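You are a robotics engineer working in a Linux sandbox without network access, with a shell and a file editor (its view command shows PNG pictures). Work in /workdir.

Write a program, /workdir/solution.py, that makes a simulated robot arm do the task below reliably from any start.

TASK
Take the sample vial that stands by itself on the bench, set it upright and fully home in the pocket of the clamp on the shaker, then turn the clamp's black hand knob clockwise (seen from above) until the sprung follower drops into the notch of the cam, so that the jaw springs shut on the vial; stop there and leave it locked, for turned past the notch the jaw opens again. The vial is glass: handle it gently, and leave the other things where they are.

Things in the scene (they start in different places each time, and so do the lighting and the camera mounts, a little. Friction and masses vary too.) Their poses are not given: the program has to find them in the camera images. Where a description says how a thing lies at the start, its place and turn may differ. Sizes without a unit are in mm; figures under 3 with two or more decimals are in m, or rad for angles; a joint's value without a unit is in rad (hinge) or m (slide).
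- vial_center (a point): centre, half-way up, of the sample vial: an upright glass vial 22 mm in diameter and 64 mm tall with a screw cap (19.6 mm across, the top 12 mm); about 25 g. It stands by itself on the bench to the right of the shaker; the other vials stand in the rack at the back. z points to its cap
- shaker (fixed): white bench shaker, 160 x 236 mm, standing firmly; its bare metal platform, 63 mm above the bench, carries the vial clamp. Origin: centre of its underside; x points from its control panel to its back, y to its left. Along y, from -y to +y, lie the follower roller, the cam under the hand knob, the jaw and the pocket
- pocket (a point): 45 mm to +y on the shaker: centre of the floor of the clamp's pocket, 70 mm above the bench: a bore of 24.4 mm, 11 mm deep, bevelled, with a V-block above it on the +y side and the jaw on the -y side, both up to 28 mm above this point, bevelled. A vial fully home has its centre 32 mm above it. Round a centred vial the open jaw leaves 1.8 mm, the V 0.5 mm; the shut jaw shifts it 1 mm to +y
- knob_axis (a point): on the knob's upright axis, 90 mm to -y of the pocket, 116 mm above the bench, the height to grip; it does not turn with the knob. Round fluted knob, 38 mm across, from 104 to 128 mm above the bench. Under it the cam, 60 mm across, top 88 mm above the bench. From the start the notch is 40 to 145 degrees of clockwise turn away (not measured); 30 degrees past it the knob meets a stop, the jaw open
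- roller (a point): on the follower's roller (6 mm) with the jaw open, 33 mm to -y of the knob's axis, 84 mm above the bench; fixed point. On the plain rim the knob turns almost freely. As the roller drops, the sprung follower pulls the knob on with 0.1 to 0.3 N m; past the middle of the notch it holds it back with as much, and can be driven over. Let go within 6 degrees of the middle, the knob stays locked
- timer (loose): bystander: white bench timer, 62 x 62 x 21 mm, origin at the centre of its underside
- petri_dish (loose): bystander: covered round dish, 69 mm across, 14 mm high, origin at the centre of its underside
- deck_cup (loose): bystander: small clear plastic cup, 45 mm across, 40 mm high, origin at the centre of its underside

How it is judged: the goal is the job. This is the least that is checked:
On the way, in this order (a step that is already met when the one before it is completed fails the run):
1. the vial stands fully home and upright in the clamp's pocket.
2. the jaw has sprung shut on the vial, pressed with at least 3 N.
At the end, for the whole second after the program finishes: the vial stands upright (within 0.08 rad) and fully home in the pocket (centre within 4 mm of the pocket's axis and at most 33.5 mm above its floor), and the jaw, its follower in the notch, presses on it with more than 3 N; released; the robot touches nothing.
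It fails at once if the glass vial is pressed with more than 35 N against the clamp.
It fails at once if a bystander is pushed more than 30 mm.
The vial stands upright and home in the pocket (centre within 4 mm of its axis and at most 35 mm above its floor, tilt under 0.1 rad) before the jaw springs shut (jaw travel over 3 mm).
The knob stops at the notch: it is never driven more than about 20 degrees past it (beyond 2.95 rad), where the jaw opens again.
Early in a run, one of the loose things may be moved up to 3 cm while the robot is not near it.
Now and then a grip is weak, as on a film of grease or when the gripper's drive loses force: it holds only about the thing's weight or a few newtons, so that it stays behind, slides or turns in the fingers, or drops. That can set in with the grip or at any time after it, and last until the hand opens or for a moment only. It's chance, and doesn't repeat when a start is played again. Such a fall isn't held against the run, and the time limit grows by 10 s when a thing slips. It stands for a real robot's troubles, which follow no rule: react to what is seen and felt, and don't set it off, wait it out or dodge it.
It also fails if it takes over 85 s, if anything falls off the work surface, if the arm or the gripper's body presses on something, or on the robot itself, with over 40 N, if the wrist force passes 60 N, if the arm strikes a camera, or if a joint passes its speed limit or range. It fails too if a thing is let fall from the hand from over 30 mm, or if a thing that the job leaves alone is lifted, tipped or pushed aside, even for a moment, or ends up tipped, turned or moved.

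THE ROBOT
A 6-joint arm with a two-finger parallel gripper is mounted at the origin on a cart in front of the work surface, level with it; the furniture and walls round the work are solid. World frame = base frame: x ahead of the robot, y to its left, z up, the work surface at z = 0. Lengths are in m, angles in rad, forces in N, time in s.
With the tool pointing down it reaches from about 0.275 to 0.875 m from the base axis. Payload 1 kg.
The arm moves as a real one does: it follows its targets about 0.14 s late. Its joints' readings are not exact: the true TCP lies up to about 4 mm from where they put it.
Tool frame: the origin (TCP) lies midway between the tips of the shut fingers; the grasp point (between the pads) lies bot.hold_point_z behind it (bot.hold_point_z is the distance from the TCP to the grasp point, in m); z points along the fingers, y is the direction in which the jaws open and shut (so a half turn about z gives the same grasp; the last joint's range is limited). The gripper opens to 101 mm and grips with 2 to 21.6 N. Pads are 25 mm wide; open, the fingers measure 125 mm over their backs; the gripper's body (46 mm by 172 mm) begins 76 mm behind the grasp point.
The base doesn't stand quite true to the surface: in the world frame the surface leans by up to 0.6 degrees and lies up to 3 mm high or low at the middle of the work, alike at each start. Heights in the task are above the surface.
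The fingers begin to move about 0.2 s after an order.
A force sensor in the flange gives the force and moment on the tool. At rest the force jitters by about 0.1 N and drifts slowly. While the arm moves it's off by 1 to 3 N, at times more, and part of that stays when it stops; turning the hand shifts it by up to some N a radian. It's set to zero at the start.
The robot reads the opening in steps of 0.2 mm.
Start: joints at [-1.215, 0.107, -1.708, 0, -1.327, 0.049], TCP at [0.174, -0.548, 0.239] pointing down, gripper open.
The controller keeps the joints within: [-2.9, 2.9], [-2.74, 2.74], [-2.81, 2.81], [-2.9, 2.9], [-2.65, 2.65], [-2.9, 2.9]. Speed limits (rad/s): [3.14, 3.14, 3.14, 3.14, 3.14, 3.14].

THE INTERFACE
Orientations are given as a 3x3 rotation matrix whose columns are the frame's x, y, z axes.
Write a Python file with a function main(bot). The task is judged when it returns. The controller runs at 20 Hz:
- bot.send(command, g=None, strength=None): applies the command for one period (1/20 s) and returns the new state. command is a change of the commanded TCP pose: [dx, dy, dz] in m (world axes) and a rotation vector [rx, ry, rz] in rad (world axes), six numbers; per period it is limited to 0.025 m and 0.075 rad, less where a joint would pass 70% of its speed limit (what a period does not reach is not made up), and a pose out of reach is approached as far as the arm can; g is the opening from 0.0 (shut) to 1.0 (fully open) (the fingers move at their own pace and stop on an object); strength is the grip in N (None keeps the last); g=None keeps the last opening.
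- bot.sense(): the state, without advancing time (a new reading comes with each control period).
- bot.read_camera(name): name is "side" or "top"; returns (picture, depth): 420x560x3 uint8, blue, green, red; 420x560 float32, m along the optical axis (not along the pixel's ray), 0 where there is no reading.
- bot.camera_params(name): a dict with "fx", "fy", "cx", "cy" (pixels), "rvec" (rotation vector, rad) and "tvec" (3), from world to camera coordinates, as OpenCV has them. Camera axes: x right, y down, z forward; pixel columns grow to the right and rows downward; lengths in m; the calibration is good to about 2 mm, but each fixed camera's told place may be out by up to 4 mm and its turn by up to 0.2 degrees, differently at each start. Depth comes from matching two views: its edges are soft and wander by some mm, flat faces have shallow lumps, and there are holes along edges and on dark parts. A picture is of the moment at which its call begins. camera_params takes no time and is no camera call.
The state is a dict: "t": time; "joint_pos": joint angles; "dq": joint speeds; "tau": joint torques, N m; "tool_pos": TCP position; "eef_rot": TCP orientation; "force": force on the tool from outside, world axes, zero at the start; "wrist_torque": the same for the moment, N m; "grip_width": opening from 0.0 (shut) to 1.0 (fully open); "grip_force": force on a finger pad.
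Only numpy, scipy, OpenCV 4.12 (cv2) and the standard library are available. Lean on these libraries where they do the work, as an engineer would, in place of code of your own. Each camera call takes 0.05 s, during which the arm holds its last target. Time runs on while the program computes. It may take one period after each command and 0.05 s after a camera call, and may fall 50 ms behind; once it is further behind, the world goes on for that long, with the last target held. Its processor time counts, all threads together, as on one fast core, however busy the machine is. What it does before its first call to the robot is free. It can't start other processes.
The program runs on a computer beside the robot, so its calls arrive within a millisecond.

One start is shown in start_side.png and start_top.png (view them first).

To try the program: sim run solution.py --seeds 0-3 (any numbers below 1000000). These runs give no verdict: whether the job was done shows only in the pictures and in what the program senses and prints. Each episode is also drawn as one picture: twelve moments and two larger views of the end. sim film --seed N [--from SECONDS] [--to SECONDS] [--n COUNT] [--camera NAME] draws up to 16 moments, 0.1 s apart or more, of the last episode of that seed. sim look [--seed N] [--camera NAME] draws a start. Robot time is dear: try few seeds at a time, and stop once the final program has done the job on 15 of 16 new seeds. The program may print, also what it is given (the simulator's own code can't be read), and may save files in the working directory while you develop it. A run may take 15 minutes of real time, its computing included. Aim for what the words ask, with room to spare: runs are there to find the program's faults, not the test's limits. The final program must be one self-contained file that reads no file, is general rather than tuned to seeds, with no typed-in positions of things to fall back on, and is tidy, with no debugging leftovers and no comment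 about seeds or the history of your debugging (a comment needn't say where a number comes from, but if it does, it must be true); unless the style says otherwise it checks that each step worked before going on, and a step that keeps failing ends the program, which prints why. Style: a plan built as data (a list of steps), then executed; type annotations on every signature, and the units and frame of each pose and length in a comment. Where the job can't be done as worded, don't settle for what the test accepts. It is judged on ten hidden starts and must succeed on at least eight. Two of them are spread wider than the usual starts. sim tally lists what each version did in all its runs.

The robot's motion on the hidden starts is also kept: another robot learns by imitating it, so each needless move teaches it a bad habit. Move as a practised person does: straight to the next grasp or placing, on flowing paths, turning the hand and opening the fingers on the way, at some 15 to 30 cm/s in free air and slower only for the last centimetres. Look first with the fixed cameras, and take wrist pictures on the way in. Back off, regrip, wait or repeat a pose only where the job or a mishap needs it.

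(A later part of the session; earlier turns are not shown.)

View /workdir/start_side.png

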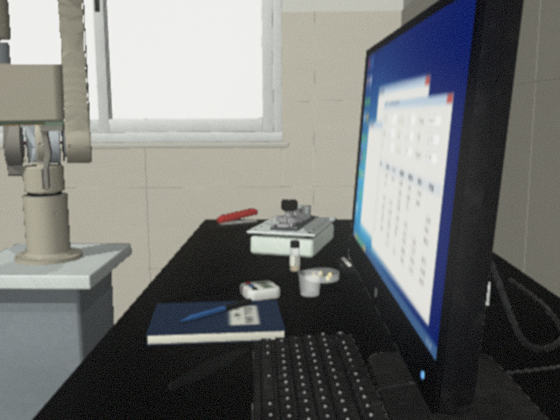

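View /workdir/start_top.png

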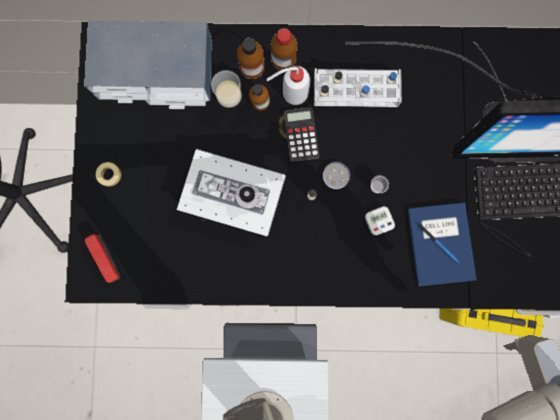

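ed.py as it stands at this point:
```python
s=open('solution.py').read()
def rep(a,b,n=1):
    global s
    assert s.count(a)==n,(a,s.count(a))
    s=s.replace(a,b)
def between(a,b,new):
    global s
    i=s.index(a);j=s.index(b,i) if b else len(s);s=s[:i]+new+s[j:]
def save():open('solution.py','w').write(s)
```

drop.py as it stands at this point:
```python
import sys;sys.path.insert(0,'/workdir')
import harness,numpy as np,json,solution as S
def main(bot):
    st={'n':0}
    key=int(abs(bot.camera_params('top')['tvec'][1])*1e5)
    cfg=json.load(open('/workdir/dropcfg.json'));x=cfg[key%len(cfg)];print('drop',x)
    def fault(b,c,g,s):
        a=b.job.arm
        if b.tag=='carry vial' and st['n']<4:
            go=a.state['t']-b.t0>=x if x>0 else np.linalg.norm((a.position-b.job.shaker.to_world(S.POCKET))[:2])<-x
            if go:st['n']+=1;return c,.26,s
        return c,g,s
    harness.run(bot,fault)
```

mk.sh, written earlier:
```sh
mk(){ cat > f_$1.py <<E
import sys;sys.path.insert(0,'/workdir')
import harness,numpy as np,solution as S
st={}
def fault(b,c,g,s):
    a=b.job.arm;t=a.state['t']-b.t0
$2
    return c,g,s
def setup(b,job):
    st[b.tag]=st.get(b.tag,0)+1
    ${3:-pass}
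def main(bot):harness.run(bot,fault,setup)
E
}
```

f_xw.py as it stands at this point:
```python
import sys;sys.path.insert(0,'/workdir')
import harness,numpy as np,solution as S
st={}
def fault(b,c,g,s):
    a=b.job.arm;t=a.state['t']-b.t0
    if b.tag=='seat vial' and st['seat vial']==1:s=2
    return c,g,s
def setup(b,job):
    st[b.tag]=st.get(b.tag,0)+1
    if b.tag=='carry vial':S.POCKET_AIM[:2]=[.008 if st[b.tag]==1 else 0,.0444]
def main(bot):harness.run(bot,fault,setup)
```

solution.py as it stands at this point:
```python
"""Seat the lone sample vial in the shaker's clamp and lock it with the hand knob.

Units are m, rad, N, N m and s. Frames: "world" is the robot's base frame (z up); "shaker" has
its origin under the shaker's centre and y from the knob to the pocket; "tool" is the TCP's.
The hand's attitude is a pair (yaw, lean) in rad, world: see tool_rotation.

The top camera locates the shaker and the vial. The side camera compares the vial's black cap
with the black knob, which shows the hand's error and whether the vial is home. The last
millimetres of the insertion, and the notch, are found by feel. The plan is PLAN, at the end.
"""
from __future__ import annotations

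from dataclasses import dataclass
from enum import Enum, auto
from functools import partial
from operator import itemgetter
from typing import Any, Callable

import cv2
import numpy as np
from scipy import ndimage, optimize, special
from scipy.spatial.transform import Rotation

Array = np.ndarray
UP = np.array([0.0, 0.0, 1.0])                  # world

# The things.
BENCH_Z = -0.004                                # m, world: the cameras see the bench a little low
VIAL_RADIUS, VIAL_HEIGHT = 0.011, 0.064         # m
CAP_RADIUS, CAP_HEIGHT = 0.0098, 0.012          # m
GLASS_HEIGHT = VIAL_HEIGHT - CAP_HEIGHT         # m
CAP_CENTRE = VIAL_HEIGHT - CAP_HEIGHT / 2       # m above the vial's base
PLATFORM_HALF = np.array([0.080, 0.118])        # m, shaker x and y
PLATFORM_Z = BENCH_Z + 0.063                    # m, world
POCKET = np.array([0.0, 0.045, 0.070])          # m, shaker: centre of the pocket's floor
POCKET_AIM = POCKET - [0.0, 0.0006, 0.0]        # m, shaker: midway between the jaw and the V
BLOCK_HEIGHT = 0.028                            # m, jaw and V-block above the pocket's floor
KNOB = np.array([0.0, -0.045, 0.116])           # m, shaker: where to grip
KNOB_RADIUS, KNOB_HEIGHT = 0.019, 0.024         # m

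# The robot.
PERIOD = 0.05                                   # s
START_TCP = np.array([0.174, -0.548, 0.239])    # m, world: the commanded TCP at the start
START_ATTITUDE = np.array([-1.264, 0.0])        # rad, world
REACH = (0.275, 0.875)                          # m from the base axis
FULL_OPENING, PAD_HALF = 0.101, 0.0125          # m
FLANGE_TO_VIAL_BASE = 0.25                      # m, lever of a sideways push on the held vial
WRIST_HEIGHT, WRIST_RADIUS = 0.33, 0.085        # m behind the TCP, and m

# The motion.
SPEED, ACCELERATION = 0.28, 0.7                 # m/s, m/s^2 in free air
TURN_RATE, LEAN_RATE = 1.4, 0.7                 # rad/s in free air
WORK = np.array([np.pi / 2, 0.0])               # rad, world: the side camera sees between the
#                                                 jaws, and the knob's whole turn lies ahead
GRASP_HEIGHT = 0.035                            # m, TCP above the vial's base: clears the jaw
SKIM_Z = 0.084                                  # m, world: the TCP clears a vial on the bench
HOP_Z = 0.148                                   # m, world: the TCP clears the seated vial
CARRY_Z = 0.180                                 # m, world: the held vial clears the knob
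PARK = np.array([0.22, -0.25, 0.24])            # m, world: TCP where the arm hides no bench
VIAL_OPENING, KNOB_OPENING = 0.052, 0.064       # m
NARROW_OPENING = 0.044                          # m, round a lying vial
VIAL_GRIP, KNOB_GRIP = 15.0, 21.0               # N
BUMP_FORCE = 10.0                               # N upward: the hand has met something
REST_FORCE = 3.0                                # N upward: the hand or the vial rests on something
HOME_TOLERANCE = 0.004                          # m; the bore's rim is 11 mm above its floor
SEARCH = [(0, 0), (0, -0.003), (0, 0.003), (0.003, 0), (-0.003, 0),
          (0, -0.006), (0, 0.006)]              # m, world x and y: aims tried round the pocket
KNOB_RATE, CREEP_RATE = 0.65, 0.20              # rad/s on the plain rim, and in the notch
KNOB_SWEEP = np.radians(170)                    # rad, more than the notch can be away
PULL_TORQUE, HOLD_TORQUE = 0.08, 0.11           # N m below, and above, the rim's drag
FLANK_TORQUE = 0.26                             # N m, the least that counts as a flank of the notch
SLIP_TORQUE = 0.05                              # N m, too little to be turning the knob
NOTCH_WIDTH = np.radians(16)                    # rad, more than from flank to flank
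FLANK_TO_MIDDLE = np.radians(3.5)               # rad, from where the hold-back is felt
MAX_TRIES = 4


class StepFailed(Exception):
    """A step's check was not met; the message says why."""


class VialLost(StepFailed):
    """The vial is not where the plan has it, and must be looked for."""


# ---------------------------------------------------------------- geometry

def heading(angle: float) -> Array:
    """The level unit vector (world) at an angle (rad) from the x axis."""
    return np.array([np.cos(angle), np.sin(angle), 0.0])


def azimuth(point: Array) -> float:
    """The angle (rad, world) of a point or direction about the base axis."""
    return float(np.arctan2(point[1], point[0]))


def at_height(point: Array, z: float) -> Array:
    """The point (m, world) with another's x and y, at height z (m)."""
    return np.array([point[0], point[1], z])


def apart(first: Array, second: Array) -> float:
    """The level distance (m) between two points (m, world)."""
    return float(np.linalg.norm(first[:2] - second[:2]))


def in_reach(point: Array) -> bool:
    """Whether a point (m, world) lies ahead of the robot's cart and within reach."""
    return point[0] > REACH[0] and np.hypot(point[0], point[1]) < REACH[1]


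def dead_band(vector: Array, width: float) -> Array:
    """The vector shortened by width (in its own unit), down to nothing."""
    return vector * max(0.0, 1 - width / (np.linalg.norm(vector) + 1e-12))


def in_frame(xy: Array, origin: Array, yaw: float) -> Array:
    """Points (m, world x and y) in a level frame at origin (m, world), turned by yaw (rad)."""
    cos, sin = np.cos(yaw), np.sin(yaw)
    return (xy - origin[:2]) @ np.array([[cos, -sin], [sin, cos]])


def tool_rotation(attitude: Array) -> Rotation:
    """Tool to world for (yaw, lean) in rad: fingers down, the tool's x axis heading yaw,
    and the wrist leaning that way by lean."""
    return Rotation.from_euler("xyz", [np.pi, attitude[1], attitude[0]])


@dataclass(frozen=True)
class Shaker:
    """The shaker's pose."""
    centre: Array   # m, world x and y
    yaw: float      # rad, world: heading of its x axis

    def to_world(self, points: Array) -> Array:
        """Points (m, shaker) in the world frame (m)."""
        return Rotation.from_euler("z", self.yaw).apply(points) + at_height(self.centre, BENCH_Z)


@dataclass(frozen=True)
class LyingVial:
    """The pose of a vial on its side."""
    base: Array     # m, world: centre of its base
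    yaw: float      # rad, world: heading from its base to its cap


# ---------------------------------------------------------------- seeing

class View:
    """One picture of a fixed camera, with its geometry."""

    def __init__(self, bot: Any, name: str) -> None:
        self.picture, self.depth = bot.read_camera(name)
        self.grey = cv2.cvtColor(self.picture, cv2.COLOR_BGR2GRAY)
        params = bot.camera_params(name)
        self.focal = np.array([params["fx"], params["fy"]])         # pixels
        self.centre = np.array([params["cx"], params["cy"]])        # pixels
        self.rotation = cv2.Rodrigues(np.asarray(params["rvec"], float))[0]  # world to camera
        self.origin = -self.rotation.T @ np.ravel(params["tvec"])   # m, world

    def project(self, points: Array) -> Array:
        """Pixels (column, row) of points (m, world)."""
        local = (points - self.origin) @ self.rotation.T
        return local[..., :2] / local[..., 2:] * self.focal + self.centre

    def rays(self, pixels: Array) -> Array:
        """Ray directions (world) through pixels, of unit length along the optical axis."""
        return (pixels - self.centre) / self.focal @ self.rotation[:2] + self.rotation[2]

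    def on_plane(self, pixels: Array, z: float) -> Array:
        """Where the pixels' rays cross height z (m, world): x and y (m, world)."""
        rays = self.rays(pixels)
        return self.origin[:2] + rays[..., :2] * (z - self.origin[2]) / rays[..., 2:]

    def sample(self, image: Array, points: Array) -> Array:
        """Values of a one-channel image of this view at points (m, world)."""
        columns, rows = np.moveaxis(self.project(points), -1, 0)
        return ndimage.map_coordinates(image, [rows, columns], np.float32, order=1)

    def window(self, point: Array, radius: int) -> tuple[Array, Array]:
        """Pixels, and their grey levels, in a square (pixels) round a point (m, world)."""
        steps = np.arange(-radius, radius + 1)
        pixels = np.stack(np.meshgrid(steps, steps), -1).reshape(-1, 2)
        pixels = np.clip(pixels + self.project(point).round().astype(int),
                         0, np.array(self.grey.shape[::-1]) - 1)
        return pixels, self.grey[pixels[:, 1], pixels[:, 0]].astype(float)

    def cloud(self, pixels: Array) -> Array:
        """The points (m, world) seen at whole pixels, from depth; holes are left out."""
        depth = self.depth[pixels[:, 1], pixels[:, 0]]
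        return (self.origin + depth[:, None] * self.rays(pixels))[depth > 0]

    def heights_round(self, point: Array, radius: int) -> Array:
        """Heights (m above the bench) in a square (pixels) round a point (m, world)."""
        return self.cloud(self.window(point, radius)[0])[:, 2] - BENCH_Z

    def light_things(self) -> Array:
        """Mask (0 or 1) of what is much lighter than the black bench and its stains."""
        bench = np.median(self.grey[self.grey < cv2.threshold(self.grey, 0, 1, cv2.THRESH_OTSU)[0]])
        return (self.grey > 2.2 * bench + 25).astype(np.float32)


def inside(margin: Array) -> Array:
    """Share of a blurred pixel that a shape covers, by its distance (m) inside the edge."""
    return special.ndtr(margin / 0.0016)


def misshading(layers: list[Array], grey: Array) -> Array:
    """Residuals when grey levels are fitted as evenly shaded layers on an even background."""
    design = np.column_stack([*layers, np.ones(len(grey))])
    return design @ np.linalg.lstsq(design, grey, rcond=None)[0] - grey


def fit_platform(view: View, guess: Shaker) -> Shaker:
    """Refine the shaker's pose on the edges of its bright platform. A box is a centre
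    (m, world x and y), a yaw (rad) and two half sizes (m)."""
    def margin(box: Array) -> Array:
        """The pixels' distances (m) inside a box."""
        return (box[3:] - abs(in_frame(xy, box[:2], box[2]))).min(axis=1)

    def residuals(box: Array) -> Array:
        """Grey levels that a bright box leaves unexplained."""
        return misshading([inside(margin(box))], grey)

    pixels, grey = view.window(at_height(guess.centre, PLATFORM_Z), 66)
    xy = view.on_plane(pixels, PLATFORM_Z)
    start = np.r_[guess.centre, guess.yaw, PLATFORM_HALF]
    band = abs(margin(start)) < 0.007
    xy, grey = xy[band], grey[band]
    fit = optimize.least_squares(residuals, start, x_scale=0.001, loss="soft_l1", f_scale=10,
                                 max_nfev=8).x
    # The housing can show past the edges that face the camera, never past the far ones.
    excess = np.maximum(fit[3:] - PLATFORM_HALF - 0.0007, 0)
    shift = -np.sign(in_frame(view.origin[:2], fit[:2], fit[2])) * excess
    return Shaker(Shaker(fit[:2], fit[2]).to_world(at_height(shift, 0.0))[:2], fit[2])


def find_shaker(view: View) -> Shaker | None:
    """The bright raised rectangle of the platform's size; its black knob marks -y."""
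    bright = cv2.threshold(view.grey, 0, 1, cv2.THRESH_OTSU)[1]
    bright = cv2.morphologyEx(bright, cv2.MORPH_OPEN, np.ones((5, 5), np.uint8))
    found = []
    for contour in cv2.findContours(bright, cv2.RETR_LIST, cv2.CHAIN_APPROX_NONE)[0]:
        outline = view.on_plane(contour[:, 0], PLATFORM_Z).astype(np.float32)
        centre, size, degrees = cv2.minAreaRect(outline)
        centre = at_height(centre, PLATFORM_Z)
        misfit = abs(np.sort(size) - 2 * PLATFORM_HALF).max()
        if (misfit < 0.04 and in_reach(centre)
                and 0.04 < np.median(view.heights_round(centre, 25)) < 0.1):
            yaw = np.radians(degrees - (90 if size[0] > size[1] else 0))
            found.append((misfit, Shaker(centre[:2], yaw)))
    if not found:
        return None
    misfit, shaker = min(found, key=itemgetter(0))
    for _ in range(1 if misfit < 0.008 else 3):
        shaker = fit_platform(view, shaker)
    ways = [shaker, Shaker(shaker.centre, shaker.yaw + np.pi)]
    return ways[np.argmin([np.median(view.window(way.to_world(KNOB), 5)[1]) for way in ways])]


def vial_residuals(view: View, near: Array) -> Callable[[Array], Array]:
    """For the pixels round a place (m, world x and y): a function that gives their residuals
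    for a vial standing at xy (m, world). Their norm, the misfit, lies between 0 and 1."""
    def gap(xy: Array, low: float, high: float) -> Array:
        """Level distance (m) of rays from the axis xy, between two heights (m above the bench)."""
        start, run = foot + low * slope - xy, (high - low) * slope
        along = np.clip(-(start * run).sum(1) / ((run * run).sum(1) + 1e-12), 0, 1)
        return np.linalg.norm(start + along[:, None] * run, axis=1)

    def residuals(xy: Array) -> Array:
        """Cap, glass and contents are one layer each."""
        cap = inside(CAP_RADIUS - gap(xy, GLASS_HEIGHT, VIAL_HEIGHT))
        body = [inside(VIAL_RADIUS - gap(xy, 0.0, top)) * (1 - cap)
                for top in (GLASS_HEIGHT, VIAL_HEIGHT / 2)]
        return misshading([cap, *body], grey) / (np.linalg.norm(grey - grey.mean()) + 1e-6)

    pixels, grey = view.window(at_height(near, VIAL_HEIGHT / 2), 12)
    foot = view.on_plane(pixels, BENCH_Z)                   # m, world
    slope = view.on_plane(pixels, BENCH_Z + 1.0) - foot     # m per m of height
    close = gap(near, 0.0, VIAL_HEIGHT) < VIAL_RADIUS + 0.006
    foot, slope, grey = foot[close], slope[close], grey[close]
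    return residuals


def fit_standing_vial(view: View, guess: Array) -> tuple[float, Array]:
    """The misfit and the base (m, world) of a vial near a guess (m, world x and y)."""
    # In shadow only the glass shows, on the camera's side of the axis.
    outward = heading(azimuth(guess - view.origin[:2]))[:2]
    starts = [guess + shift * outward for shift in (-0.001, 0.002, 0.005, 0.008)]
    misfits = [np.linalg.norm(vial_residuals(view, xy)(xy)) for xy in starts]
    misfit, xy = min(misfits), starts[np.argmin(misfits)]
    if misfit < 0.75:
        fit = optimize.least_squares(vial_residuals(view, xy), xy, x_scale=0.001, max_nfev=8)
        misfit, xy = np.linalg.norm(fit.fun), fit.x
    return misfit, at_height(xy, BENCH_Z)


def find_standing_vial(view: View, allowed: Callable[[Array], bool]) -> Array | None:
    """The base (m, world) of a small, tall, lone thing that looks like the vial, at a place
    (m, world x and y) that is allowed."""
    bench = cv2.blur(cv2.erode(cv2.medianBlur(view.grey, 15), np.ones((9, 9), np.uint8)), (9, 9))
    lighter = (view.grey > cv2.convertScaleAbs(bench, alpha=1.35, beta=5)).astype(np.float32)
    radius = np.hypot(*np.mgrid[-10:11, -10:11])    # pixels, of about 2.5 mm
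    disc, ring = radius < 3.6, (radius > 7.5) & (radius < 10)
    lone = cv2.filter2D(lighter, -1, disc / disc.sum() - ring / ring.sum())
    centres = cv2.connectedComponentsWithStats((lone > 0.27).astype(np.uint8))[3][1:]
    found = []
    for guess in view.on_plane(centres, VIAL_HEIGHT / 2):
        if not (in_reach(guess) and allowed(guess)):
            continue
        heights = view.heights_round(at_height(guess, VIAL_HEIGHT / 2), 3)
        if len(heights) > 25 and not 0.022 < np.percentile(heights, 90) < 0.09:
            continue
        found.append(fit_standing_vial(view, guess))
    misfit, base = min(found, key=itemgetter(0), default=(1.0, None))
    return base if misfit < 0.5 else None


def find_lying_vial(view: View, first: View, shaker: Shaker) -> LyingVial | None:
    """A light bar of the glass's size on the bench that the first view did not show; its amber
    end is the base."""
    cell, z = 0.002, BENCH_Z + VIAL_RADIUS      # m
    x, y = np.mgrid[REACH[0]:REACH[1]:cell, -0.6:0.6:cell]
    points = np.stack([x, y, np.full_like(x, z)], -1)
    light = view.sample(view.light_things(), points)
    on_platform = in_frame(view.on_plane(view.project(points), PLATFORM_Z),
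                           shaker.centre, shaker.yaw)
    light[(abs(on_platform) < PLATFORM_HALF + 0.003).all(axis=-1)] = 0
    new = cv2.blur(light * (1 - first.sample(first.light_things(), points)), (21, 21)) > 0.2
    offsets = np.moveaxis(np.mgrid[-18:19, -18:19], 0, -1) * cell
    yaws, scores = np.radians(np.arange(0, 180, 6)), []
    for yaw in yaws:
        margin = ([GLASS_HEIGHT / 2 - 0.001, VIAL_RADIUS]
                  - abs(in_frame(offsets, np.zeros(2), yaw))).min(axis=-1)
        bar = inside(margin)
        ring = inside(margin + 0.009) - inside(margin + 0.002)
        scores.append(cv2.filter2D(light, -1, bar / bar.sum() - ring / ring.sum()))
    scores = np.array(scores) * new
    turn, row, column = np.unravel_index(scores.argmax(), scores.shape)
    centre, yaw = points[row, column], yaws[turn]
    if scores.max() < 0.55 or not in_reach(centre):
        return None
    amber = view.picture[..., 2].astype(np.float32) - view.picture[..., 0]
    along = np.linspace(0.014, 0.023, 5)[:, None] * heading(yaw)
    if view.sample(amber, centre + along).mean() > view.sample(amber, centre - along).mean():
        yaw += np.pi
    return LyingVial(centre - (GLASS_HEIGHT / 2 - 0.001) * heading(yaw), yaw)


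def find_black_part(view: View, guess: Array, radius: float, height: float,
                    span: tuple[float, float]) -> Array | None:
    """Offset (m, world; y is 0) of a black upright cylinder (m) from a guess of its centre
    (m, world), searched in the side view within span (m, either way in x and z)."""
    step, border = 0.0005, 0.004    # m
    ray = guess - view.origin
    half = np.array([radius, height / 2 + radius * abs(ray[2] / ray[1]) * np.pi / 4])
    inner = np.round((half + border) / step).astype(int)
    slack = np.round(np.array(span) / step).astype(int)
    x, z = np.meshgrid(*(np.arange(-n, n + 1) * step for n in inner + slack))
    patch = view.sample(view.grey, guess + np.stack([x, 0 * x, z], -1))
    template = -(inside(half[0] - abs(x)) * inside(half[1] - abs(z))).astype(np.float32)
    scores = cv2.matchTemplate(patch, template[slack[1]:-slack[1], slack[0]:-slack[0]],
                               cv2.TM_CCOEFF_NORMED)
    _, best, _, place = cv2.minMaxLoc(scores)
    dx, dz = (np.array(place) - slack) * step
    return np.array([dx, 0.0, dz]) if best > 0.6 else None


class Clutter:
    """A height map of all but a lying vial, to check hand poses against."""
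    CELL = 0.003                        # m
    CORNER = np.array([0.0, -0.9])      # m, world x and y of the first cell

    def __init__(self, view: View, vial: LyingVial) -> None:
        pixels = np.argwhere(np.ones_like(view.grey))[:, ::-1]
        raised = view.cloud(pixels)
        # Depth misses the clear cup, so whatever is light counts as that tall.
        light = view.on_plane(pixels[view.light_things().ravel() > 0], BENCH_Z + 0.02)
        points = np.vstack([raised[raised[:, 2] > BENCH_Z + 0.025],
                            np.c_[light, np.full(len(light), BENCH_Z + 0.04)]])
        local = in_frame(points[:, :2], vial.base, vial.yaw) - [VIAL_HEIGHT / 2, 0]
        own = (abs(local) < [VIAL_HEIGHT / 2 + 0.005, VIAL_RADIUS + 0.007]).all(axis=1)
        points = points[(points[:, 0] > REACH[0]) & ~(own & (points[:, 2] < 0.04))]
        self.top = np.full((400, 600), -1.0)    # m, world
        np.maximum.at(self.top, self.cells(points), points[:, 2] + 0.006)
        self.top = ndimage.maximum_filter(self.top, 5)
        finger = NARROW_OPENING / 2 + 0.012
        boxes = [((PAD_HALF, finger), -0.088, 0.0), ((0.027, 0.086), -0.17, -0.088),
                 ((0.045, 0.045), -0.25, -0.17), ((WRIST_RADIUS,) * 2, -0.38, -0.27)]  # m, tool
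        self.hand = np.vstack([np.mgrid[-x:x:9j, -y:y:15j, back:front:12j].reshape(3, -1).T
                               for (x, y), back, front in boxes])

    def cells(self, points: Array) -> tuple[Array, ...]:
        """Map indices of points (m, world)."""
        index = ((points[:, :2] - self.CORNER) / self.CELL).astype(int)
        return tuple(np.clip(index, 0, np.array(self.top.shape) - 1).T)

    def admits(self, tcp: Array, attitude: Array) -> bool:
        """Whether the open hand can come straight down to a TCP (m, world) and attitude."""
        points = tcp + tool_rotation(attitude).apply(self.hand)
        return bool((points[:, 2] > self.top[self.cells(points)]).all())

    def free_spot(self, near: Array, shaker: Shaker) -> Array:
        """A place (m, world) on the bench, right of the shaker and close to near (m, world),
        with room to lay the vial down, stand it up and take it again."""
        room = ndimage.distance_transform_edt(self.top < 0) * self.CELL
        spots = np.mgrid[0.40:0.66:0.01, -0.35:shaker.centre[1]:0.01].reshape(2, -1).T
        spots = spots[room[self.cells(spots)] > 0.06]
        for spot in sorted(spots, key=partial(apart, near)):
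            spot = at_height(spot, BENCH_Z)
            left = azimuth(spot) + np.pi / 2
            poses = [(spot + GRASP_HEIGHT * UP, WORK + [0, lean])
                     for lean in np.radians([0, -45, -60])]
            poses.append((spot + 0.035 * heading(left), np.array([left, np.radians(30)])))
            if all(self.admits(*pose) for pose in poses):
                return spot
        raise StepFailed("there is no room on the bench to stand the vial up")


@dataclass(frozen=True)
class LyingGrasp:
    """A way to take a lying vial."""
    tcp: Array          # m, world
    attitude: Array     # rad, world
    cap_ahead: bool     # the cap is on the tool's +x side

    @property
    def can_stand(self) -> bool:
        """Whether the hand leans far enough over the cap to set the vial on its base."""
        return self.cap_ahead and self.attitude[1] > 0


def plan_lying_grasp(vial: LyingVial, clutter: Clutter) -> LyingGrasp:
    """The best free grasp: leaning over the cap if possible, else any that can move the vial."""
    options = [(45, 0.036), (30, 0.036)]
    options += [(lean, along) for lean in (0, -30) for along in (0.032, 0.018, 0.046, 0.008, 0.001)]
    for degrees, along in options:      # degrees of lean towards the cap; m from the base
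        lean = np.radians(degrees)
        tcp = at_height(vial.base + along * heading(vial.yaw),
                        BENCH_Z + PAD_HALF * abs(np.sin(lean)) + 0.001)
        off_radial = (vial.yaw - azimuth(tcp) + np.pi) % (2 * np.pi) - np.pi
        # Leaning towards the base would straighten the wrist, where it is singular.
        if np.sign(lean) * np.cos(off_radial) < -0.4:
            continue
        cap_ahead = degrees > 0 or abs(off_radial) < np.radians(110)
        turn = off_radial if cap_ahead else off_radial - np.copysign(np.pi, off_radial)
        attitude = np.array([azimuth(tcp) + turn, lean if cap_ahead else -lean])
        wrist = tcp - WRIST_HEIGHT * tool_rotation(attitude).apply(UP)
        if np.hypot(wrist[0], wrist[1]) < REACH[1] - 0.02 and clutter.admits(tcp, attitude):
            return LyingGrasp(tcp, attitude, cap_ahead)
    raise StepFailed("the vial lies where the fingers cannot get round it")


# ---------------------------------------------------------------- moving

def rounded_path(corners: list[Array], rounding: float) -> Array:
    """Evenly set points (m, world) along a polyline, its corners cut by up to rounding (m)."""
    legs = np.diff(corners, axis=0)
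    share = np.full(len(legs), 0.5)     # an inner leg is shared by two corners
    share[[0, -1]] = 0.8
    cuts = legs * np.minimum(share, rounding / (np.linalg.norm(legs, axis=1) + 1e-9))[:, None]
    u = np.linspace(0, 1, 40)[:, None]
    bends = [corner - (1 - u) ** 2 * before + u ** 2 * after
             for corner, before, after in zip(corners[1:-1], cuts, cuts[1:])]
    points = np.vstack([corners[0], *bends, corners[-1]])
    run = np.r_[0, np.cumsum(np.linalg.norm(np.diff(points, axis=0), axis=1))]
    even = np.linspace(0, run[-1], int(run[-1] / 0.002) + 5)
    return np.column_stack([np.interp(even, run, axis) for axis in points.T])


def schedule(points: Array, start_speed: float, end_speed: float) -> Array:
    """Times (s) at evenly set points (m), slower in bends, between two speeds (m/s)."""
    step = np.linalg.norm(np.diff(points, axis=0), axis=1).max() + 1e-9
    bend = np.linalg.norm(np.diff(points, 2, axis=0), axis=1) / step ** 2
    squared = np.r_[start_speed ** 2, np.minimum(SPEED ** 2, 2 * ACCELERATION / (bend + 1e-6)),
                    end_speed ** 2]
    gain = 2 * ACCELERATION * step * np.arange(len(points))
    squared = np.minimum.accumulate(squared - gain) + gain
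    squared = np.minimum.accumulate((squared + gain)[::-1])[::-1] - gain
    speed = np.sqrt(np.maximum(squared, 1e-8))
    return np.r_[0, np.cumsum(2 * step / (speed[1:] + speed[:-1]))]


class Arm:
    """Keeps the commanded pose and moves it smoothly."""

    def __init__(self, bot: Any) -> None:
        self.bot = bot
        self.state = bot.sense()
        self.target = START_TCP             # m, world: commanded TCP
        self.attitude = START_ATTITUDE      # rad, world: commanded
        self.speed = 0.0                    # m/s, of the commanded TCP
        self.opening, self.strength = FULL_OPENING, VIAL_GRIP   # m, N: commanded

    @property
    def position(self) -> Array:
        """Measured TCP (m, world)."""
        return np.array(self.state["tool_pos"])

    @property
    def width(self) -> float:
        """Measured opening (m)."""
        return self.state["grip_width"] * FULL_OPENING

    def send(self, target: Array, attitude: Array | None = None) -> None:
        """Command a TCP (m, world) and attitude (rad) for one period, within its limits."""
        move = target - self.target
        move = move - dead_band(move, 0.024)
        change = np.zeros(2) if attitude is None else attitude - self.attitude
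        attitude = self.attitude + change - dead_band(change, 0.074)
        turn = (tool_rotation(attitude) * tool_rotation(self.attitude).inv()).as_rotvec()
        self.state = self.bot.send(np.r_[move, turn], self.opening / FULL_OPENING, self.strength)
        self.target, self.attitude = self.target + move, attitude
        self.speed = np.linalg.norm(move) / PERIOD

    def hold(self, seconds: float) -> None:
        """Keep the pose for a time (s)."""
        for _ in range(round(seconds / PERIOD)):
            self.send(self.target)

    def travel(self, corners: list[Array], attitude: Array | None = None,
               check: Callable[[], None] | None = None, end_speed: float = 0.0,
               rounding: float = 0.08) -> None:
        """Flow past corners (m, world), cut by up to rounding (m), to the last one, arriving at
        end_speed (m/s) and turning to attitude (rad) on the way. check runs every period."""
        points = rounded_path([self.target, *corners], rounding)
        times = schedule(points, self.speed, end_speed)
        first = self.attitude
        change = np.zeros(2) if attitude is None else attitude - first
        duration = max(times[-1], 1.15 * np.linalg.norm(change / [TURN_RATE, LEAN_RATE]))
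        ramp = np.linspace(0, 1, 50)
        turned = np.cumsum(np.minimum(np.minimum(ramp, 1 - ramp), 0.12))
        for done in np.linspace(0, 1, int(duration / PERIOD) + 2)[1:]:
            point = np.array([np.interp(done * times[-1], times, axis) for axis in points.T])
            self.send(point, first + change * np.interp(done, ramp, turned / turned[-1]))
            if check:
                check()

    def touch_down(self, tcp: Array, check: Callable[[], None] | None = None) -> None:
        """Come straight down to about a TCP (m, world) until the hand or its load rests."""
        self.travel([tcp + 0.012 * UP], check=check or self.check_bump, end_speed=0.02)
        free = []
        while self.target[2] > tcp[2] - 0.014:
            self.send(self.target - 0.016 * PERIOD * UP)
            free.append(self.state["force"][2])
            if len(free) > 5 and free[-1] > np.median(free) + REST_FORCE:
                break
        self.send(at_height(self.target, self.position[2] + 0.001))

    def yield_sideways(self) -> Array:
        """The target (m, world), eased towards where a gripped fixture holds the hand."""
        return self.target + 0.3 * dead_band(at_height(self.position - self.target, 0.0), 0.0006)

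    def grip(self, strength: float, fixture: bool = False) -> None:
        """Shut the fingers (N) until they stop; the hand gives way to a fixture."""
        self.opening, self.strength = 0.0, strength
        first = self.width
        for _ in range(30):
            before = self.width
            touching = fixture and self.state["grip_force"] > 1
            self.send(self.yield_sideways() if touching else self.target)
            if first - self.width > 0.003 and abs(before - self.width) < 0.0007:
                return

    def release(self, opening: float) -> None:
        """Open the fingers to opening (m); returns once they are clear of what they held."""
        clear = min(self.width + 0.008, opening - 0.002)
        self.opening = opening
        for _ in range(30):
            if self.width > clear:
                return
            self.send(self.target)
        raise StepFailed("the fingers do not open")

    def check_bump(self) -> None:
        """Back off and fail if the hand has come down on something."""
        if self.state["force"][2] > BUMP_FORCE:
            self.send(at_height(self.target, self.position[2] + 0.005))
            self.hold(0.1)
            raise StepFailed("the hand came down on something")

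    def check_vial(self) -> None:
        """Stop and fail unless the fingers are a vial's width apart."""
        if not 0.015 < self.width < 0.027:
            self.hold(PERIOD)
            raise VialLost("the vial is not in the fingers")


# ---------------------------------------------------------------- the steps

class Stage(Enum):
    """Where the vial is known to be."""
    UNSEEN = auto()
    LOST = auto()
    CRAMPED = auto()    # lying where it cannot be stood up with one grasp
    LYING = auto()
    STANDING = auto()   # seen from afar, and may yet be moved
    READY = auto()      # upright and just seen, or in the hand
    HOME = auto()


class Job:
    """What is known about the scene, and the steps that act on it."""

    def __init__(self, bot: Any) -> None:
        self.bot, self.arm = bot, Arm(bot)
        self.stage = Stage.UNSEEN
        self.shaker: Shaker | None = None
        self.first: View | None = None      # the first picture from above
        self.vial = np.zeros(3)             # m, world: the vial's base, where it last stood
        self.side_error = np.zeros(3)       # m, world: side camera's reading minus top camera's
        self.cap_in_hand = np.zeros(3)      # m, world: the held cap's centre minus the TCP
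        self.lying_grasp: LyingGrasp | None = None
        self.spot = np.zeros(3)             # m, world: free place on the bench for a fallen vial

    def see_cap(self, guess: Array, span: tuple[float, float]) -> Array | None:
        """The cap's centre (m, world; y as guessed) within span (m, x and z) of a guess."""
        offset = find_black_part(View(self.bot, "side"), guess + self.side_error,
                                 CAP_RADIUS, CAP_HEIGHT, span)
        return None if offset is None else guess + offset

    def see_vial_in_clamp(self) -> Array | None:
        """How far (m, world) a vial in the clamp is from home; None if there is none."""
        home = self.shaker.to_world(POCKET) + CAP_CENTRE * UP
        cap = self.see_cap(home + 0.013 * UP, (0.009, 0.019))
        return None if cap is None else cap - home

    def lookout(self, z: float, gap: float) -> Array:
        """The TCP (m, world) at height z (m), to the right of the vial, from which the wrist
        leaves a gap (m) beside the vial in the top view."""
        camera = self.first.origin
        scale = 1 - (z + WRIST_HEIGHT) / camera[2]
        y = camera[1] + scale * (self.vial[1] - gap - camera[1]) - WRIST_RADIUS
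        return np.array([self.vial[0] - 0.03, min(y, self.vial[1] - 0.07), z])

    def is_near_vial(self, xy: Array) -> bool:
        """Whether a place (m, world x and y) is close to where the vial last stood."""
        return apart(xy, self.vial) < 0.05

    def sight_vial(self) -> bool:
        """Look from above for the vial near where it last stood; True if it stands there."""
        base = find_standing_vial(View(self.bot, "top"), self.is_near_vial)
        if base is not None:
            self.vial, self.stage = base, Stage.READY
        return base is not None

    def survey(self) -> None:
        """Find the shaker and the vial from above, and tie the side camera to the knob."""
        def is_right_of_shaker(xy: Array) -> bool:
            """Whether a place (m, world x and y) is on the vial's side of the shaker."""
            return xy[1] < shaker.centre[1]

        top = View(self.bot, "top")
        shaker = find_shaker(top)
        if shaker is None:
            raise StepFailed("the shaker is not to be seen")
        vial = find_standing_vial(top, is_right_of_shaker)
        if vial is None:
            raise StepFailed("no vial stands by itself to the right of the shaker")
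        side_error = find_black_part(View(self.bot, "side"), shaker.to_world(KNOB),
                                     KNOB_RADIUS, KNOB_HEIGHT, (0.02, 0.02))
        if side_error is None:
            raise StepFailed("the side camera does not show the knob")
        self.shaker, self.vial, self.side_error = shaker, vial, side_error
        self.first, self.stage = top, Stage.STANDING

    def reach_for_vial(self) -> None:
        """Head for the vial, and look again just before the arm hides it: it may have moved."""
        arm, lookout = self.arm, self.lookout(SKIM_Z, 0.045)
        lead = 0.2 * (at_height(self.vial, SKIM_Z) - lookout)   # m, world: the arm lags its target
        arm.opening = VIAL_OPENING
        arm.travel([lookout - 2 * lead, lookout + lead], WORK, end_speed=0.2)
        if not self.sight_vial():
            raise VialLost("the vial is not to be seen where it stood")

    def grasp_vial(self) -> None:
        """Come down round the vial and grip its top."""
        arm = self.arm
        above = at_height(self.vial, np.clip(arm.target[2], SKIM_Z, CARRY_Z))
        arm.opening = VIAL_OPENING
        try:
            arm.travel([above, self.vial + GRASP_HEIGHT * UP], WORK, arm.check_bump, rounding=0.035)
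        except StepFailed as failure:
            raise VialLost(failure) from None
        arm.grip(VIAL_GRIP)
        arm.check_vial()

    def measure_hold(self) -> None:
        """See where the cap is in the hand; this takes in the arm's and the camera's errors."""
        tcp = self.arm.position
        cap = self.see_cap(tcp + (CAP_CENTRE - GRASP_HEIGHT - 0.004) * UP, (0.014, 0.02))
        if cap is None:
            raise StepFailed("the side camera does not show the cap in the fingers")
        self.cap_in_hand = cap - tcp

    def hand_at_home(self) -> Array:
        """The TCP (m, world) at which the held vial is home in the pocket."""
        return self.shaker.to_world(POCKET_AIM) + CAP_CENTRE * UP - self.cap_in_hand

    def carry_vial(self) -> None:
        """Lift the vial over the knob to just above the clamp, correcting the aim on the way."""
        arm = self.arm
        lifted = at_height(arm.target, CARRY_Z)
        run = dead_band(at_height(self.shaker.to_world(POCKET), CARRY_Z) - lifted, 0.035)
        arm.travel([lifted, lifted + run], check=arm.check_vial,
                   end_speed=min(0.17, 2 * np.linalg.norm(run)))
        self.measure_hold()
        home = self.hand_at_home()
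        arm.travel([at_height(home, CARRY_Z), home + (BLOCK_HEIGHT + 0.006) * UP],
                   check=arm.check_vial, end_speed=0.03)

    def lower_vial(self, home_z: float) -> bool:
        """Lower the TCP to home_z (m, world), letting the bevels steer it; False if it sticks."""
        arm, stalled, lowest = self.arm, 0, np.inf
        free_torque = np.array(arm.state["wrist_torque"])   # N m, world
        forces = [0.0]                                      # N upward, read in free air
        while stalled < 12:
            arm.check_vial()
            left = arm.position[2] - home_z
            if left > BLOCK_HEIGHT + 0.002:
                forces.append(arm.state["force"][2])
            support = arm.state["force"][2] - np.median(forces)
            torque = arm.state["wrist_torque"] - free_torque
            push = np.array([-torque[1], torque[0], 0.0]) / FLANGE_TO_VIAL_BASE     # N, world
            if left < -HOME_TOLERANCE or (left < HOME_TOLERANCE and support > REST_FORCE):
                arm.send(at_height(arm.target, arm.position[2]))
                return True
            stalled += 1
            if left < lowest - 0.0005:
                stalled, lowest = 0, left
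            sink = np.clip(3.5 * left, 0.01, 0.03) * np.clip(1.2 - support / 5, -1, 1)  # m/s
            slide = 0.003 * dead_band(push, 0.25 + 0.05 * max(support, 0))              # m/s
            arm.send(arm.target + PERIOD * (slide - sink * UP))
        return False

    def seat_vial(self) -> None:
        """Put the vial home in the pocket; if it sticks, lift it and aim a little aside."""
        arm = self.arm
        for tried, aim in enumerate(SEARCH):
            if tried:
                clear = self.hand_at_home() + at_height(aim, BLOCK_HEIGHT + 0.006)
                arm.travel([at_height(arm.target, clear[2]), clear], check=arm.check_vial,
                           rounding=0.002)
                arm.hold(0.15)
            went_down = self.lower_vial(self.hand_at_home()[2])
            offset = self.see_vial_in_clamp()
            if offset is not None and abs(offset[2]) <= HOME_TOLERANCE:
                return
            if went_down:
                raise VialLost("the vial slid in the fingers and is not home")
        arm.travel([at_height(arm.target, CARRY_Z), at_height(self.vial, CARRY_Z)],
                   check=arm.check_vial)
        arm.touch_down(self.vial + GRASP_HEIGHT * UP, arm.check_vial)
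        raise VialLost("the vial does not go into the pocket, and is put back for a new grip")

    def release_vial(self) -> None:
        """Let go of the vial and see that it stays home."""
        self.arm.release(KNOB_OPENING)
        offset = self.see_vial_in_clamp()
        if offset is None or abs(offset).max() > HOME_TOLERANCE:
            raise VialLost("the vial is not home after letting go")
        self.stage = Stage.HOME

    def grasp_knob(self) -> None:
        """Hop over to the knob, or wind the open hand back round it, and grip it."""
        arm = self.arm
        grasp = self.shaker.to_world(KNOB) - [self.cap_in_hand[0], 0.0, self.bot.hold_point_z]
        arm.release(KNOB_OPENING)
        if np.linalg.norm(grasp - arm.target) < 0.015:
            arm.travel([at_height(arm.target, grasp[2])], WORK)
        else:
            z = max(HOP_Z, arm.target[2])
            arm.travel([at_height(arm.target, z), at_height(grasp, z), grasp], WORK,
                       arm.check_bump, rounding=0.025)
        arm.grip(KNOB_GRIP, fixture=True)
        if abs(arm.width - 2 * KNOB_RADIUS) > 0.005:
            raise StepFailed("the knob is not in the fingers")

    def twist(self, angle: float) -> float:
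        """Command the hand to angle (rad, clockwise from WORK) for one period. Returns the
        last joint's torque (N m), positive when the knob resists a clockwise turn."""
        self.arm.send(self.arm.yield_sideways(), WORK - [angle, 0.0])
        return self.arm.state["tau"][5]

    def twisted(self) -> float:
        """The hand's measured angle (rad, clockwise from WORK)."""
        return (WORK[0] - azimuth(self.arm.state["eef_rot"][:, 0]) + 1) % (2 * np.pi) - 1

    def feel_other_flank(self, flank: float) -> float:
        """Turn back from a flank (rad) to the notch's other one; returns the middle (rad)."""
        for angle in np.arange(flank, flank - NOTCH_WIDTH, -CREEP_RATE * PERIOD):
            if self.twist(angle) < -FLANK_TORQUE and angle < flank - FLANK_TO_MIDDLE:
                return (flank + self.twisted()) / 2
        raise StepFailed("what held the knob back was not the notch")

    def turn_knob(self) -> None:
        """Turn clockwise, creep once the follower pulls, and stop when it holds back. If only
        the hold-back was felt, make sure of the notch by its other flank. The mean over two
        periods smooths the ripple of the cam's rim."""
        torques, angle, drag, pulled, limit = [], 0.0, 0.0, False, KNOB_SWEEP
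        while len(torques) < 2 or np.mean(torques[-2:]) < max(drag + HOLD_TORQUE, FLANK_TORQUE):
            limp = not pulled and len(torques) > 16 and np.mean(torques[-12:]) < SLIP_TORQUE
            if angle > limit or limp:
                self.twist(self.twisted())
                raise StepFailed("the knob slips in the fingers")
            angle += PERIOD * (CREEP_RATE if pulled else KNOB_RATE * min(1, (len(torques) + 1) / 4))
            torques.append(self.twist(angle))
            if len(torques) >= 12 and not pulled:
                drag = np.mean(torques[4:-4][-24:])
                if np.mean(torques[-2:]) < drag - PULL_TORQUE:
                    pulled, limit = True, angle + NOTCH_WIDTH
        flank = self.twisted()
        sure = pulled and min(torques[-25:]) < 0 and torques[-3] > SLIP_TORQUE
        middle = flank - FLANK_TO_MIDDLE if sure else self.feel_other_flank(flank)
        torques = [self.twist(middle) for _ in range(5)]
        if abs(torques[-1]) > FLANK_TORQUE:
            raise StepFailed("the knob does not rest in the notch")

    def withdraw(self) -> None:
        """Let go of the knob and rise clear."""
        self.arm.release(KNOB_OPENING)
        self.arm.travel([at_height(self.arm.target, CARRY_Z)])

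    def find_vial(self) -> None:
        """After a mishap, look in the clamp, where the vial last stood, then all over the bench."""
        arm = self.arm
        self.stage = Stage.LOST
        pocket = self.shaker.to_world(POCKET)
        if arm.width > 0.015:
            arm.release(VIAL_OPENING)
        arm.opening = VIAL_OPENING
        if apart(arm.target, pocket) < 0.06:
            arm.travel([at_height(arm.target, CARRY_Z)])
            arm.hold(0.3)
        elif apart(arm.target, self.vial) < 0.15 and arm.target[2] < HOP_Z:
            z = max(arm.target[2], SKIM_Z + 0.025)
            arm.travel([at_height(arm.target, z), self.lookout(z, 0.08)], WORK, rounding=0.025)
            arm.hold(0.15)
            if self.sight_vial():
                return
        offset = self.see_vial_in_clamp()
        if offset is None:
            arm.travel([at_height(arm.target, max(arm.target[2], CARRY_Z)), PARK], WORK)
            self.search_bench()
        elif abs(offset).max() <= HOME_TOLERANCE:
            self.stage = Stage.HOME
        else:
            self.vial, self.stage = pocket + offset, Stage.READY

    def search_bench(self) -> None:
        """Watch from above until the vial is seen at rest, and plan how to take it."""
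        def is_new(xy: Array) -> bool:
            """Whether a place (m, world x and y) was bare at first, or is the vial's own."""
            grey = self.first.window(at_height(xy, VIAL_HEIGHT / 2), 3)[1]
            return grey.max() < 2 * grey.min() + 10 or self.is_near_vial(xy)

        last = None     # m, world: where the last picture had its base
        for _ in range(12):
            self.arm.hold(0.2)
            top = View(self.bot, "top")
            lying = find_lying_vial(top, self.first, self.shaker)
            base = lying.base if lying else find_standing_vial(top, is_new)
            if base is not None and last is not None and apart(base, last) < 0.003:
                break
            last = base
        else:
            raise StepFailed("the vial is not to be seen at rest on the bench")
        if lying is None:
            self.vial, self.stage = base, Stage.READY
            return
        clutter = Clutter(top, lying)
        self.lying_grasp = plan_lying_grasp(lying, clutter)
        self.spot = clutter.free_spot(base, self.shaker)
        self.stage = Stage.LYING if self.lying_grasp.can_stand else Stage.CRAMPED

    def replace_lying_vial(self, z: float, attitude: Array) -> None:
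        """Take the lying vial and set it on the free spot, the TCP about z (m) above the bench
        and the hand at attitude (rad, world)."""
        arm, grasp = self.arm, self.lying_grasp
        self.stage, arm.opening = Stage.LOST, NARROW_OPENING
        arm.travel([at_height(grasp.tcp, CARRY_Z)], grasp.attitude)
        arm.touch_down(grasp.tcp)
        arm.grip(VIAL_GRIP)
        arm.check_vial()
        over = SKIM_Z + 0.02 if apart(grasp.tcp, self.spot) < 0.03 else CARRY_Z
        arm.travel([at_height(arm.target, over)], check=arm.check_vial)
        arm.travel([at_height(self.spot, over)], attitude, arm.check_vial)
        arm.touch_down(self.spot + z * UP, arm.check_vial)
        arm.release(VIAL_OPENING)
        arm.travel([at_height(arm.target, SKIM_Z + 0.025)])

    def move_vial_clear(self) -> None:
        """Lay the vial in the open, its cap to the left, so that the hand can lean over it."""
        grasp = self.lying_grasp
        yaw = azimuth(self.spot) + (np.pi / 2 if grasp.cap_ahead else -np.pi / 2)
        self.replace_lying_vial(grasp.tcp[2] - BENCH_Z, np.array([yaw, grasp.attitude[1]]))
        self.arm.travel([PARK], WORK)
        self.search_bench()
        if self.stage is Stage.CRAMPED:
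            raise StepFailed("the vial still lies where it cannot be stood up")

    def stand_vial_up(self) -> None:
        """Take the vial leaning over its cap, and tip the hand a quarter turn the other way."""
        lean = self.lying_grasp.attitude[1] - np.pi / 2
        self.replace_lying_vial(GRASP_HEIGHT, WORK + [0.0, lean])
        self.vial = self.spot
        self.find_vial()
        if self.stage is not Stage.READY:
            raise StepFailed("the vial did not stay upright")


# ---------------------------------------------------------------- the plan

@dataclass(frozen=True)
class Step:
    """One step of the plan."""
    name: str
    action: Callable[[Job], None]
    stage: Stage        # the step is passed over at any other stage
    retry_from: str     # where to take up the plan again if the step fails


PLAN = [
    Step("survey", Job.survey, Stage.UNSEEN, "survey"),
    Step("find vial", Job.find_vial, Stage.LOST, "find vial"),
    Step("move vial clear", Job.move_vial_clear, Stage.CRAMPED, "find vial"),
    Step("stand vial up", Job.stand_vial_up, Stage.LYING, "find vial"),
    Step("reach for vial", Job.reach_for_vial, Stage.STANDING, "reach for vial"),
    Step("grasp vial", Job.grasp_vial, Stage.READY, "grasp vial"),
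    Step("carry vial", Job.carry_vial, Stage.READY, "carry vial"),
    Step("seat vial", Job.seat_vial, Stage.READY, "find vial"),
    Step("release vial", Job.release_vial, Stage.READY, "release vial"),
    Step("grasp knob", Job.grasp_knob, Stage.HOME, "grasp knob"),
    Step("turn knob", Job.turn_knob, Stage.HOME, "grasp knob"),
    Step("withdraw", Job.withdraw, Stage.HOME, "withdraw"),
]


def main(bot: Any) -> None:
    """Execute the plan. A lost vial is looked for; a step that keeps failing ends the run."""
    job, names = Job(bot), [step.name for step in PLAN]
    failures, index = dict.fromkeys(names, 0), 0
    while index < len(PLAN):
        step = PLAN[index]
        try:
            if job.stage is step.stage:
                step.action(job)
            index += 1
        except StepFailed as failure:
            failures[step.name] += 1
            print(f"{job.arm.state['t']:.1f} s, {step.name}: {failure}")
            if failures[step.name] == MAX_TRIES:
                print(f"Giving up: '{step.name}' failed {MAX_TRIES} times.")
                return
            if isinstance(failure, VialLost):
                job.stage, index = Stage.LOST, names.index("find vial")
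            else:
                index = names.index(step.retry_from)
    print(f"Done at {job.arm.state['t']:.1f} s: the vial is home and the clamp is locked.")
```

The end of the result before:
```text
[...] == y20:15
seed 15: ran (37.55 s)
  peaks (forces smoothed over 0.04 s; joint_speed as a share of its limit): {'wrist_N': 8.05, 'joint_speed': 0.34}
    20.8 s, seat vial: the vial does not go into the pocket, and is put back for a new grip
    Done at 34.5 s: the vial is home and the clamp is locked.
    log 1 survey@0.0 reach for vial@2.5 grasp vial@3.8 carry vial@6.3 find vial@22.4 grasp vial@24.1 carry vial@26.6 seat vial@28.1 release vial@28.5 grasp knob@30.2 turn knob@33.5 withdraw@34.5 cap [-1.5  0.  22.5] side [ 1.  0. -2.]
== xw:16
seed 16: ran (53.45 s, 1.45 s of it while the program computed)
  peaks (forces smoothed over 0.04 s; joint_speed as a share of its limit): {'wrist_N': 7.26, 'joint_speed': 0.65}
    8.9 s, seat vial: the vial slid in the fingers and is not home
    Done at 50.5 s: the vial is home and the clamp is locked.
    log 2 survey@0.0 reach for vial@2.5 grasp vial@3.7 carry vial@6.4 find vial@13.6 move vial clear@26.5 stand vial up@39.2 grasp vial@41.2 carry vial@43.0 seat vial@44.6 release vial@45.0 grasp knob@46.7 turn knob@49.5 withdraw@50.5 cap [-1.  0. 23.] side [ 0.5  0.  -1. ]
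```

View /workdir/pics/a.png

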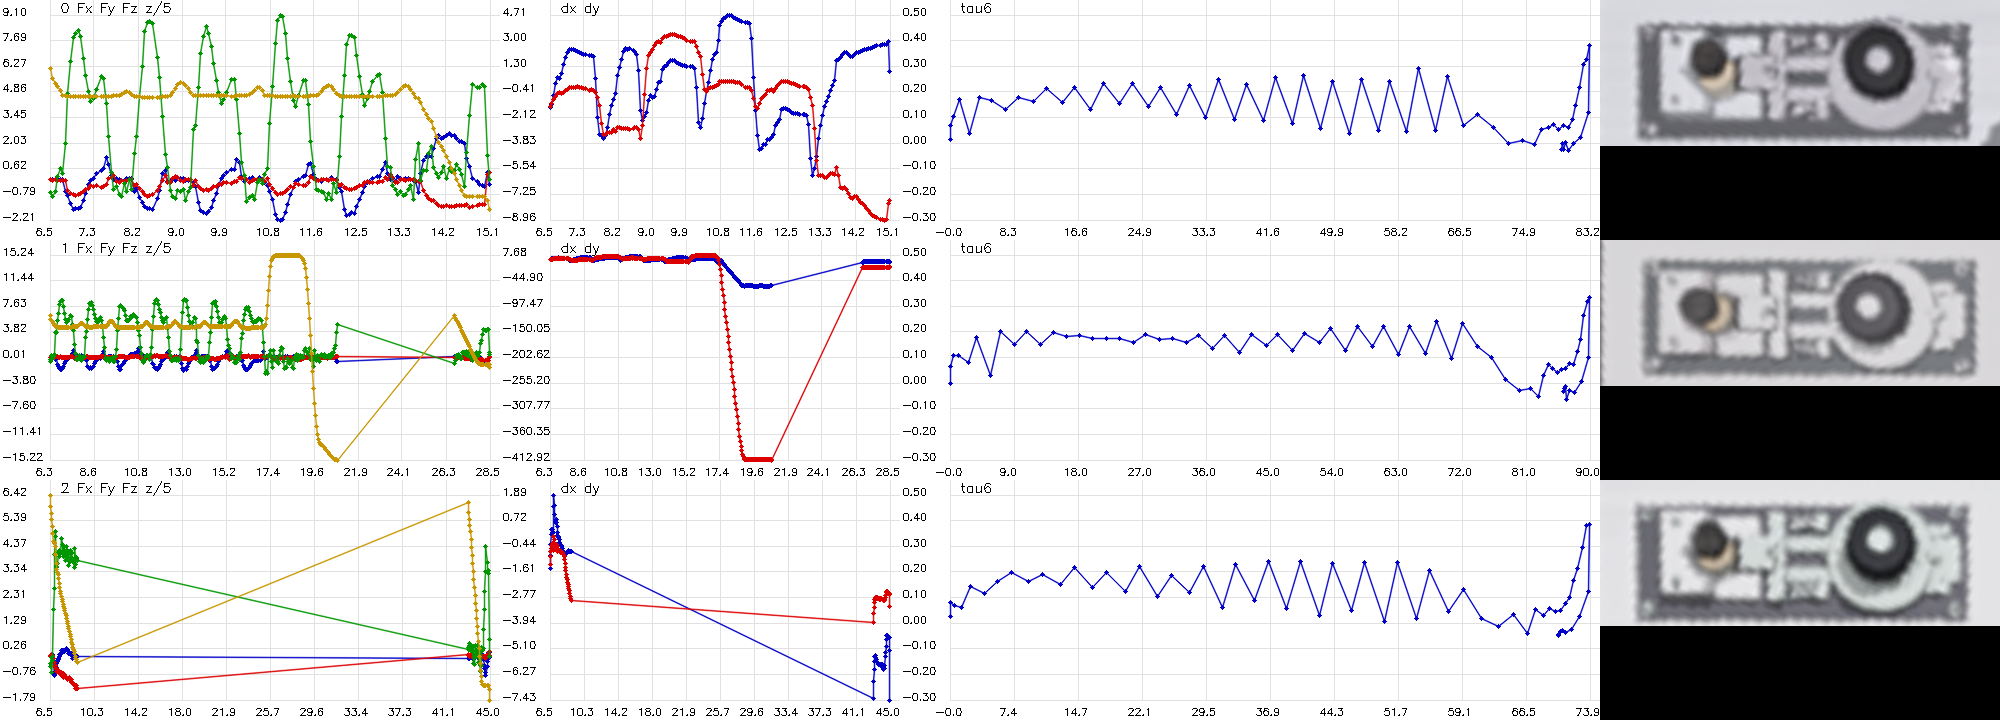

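```bash
cd /workdir; python3 - <<'E'
from ed import *
rep('''        """The TCP (m, world) at height z (m), to the right of the vial, from which the wrist
        leaves a gap (m) beside the vial in the top view."""''','''        """The TCP (m, world) at height z (m), right of the vial and a little towards the start,
        from which the wrist leaves a gap (m) beside the vial in the top view."""''')
rep('''        return np.array([self.vial[0] - 0.03, min(y, self.vial[1] - 0.07), z])
''','''        aside, way = max(self.vial[1] - y, 0.07), self.vial - START_TCP
        back = 0.5 * aside * way[0] / max(way[1], 0.2)
        return at_height(self.vial[:2] - [back, aside], z)
''')
rep('''    def lookout(''','''    def vial_is_down(self) -> bool:
        """Whether the side camera shows the cap at the height of a seated vial's."""
        offset = self.see_vial_in_clamp()
        return offset is not None and abs(offset[2]) <= HOME_TOLERANCE

    def lookout(''')
rep('''            offset = self.see_vial_in_clamp()
            if offset is not None and abs(offset[2]) <= HOME_TOLERANCE:
                return
            if went_down:''','''            if self.vial_is_down():
                return
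            if went_down:''')
rep('''    def lower_vial(''','''    def renew_grip(self, z: float) -> None:
        """Open just clear of a vial that is caught on the clamp, and unless it then drops
        home, grip it afresh with the TCP at height z (m, world)."""
        arm = self.arm
        arm.release(arm.width + 0.006)
        arm.travel([at_height(arm.target, z)])
        arm.hold(0.2)
        if not self.vial_is_down():
            arm.grip(VIAL_GRIP)
            arm.check_vial()
            self.measure_hold()

    def lower_vial(''')
rep("arm, stalled, lowest = self.arm, 0, np.inf","arm, stalled, lowest, entered = self.arm, 0, np.inf, False")
rep('''            support = arm.state["force"][2] - np.median(forces)
''','''            elif left < BLOCK_HEIGHT - 0.011 and not entered:
                # In a weak grip a caught vial slides without a force worth feeling: look.
                entered, offset = True, self.see_vial_in_clamp()
                if offset is not None and offset[2] > left + 0.005:
                    self.renew_grip(home_z + offset[2])
                    return False
            support = arm.state["force"][2] - np.median(forces)
''')
save()
E
. ./mk.sh
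mk xw "    if b.tag=='seat vial' and 'o' not in st:
        s=2
        if g>0:st['o']=1;S.POCKET_AIM[0]=0" "if b.tag=='carry vial':S.POCKET_AIM[:2]=[.008 if st[b.tag]==1 else 0,.0444]"
rm logs/r*; sim run f_xw.py --seeds 16-17 | grep -vE "drawn|printed"; echo "[-0.22]" > dropcfg.json; sim run drop.py --seeds 0| grep -vE "drawn|printed"
```

```text
seed 16: ran (51.46 s, 0.91 s of it while the program computed)
  peaks (forces smoothed over 0.04 s; joint_speed as a share of its limit): {'wrist_N': 7.41, 'joint_speed': 0.46}
    8.8 s, seat vial: the vial is not in the fingers
    Done at 48.5 s: the vial is home and the clamp is locked.
    log 0 survey@0.0 reach for vial@2.5 grasp vial@3.6 carry vial@6.3 find vial@12.8 move vial clear@24.4 stand vial up@37.0 grasp vial@38.9 carry vial@40.8 seat vial@42.4 release vial@42.8 grasp knob@44.5 turn knob@47.5 withdraw@48.5 cap [-2.5  0.  22.5] side [ 0.5  0.  -1. ]
seed 17: stopped at 39.21 s: the program stopped with an error, or used up its computing time (39.21 s, 13.51 s of it while the program computed)
  peaks (forces smoothed over 0.04 s; joint_speed as a share of its limit): {'wrist_N': 4.96, 'joint_speed': 0.33}
    Traceback (most recent call last):
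      File "/workdir/f_xw.py", line 13, in main
        def main(bot):harness.run(bot,fault,setup)
                      ~~~~~~~~~~~^^^^^^^^^^^^^^^^^
      File "/workdir/harness.py", line 32, in run
        pickle.dump(dict(L=b.L,F=b.F,p=bot.camera_params('top'),ps=bot.camera_params('side'),sh=(j.shaker.centre,j.shaker.yaw),v=j.vial,cap=j.cap_in_hand,side=j.side_error),open(f'/workdir/logs/r{k}.pkl','wb'))
        ~~~~~~~~~~~^^^^^^^^^^^^^^^^^^^^^^^^^^^^^^^^^^^^^^^^^^^^^^^^^^^^^^^^^^^^^^^^^^^^^^^^^^^^^^^^^^^^^^^^^^^^^^^^^^^^^^^^^^^^^^^^^^^^^^^^^^^^^^^^^^^^^^^^^^^^^^^^^^^^^^^^^^^^^^^^^^^^^^^^^^^^^^^^^^^^^^^^^^^^^^^
    OSError: [Errno 27] File too large
    8.6 s, seat vial: the vial is not in the fingers
    18.1 s, find vial: the vial is not to be seen at rest on the bench
    24.6 s, find vial: the vial is not to be seen at rest on the bench
    31.0 s, find vial: the vial is not to be seen at rest on the bench
    37.5 s, find vial: the vial is not to be seen at rest on the bench
    Giving up: 'find vial' failed 4 times.
    log 1 survey@0.0 reach for vial@2.5 grasp vial@3.8 carry vial@6.2 cap [-3.   0.  22.5] side [-1.   0.  -3.5]
2 run
seed 0: ran (63.27 s, 1.77 s of it while the program computed)
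  peaks (forces smoothed over 0.04 s; joint_speed as a share of its limit): {'wrist_N': 5.62, 'joint_speed': 0.56}
    drop -0.22
    5.8 s, carry vial: the vial is not in the fingers
    24.4 s, move vial clear: the vial still lies where it cannot be stood up
    Done at 60.4 s: the vial is home and the clamp is locked.
    log 2 survey@0.0 reach for vial@2.5 grasp vial@3.7 find vial@9.2 move vial clear@36.2 stand vial up@49.1 grasp vial@50.8 carry vial@53.0 seat vial@54.7 release vial@55.0 grasp knob@56.8 turn knob@59.4 withdraw@60.4 cap [ 5.  0. 22.] side [-3.5  0.   0. ]
1 run
```

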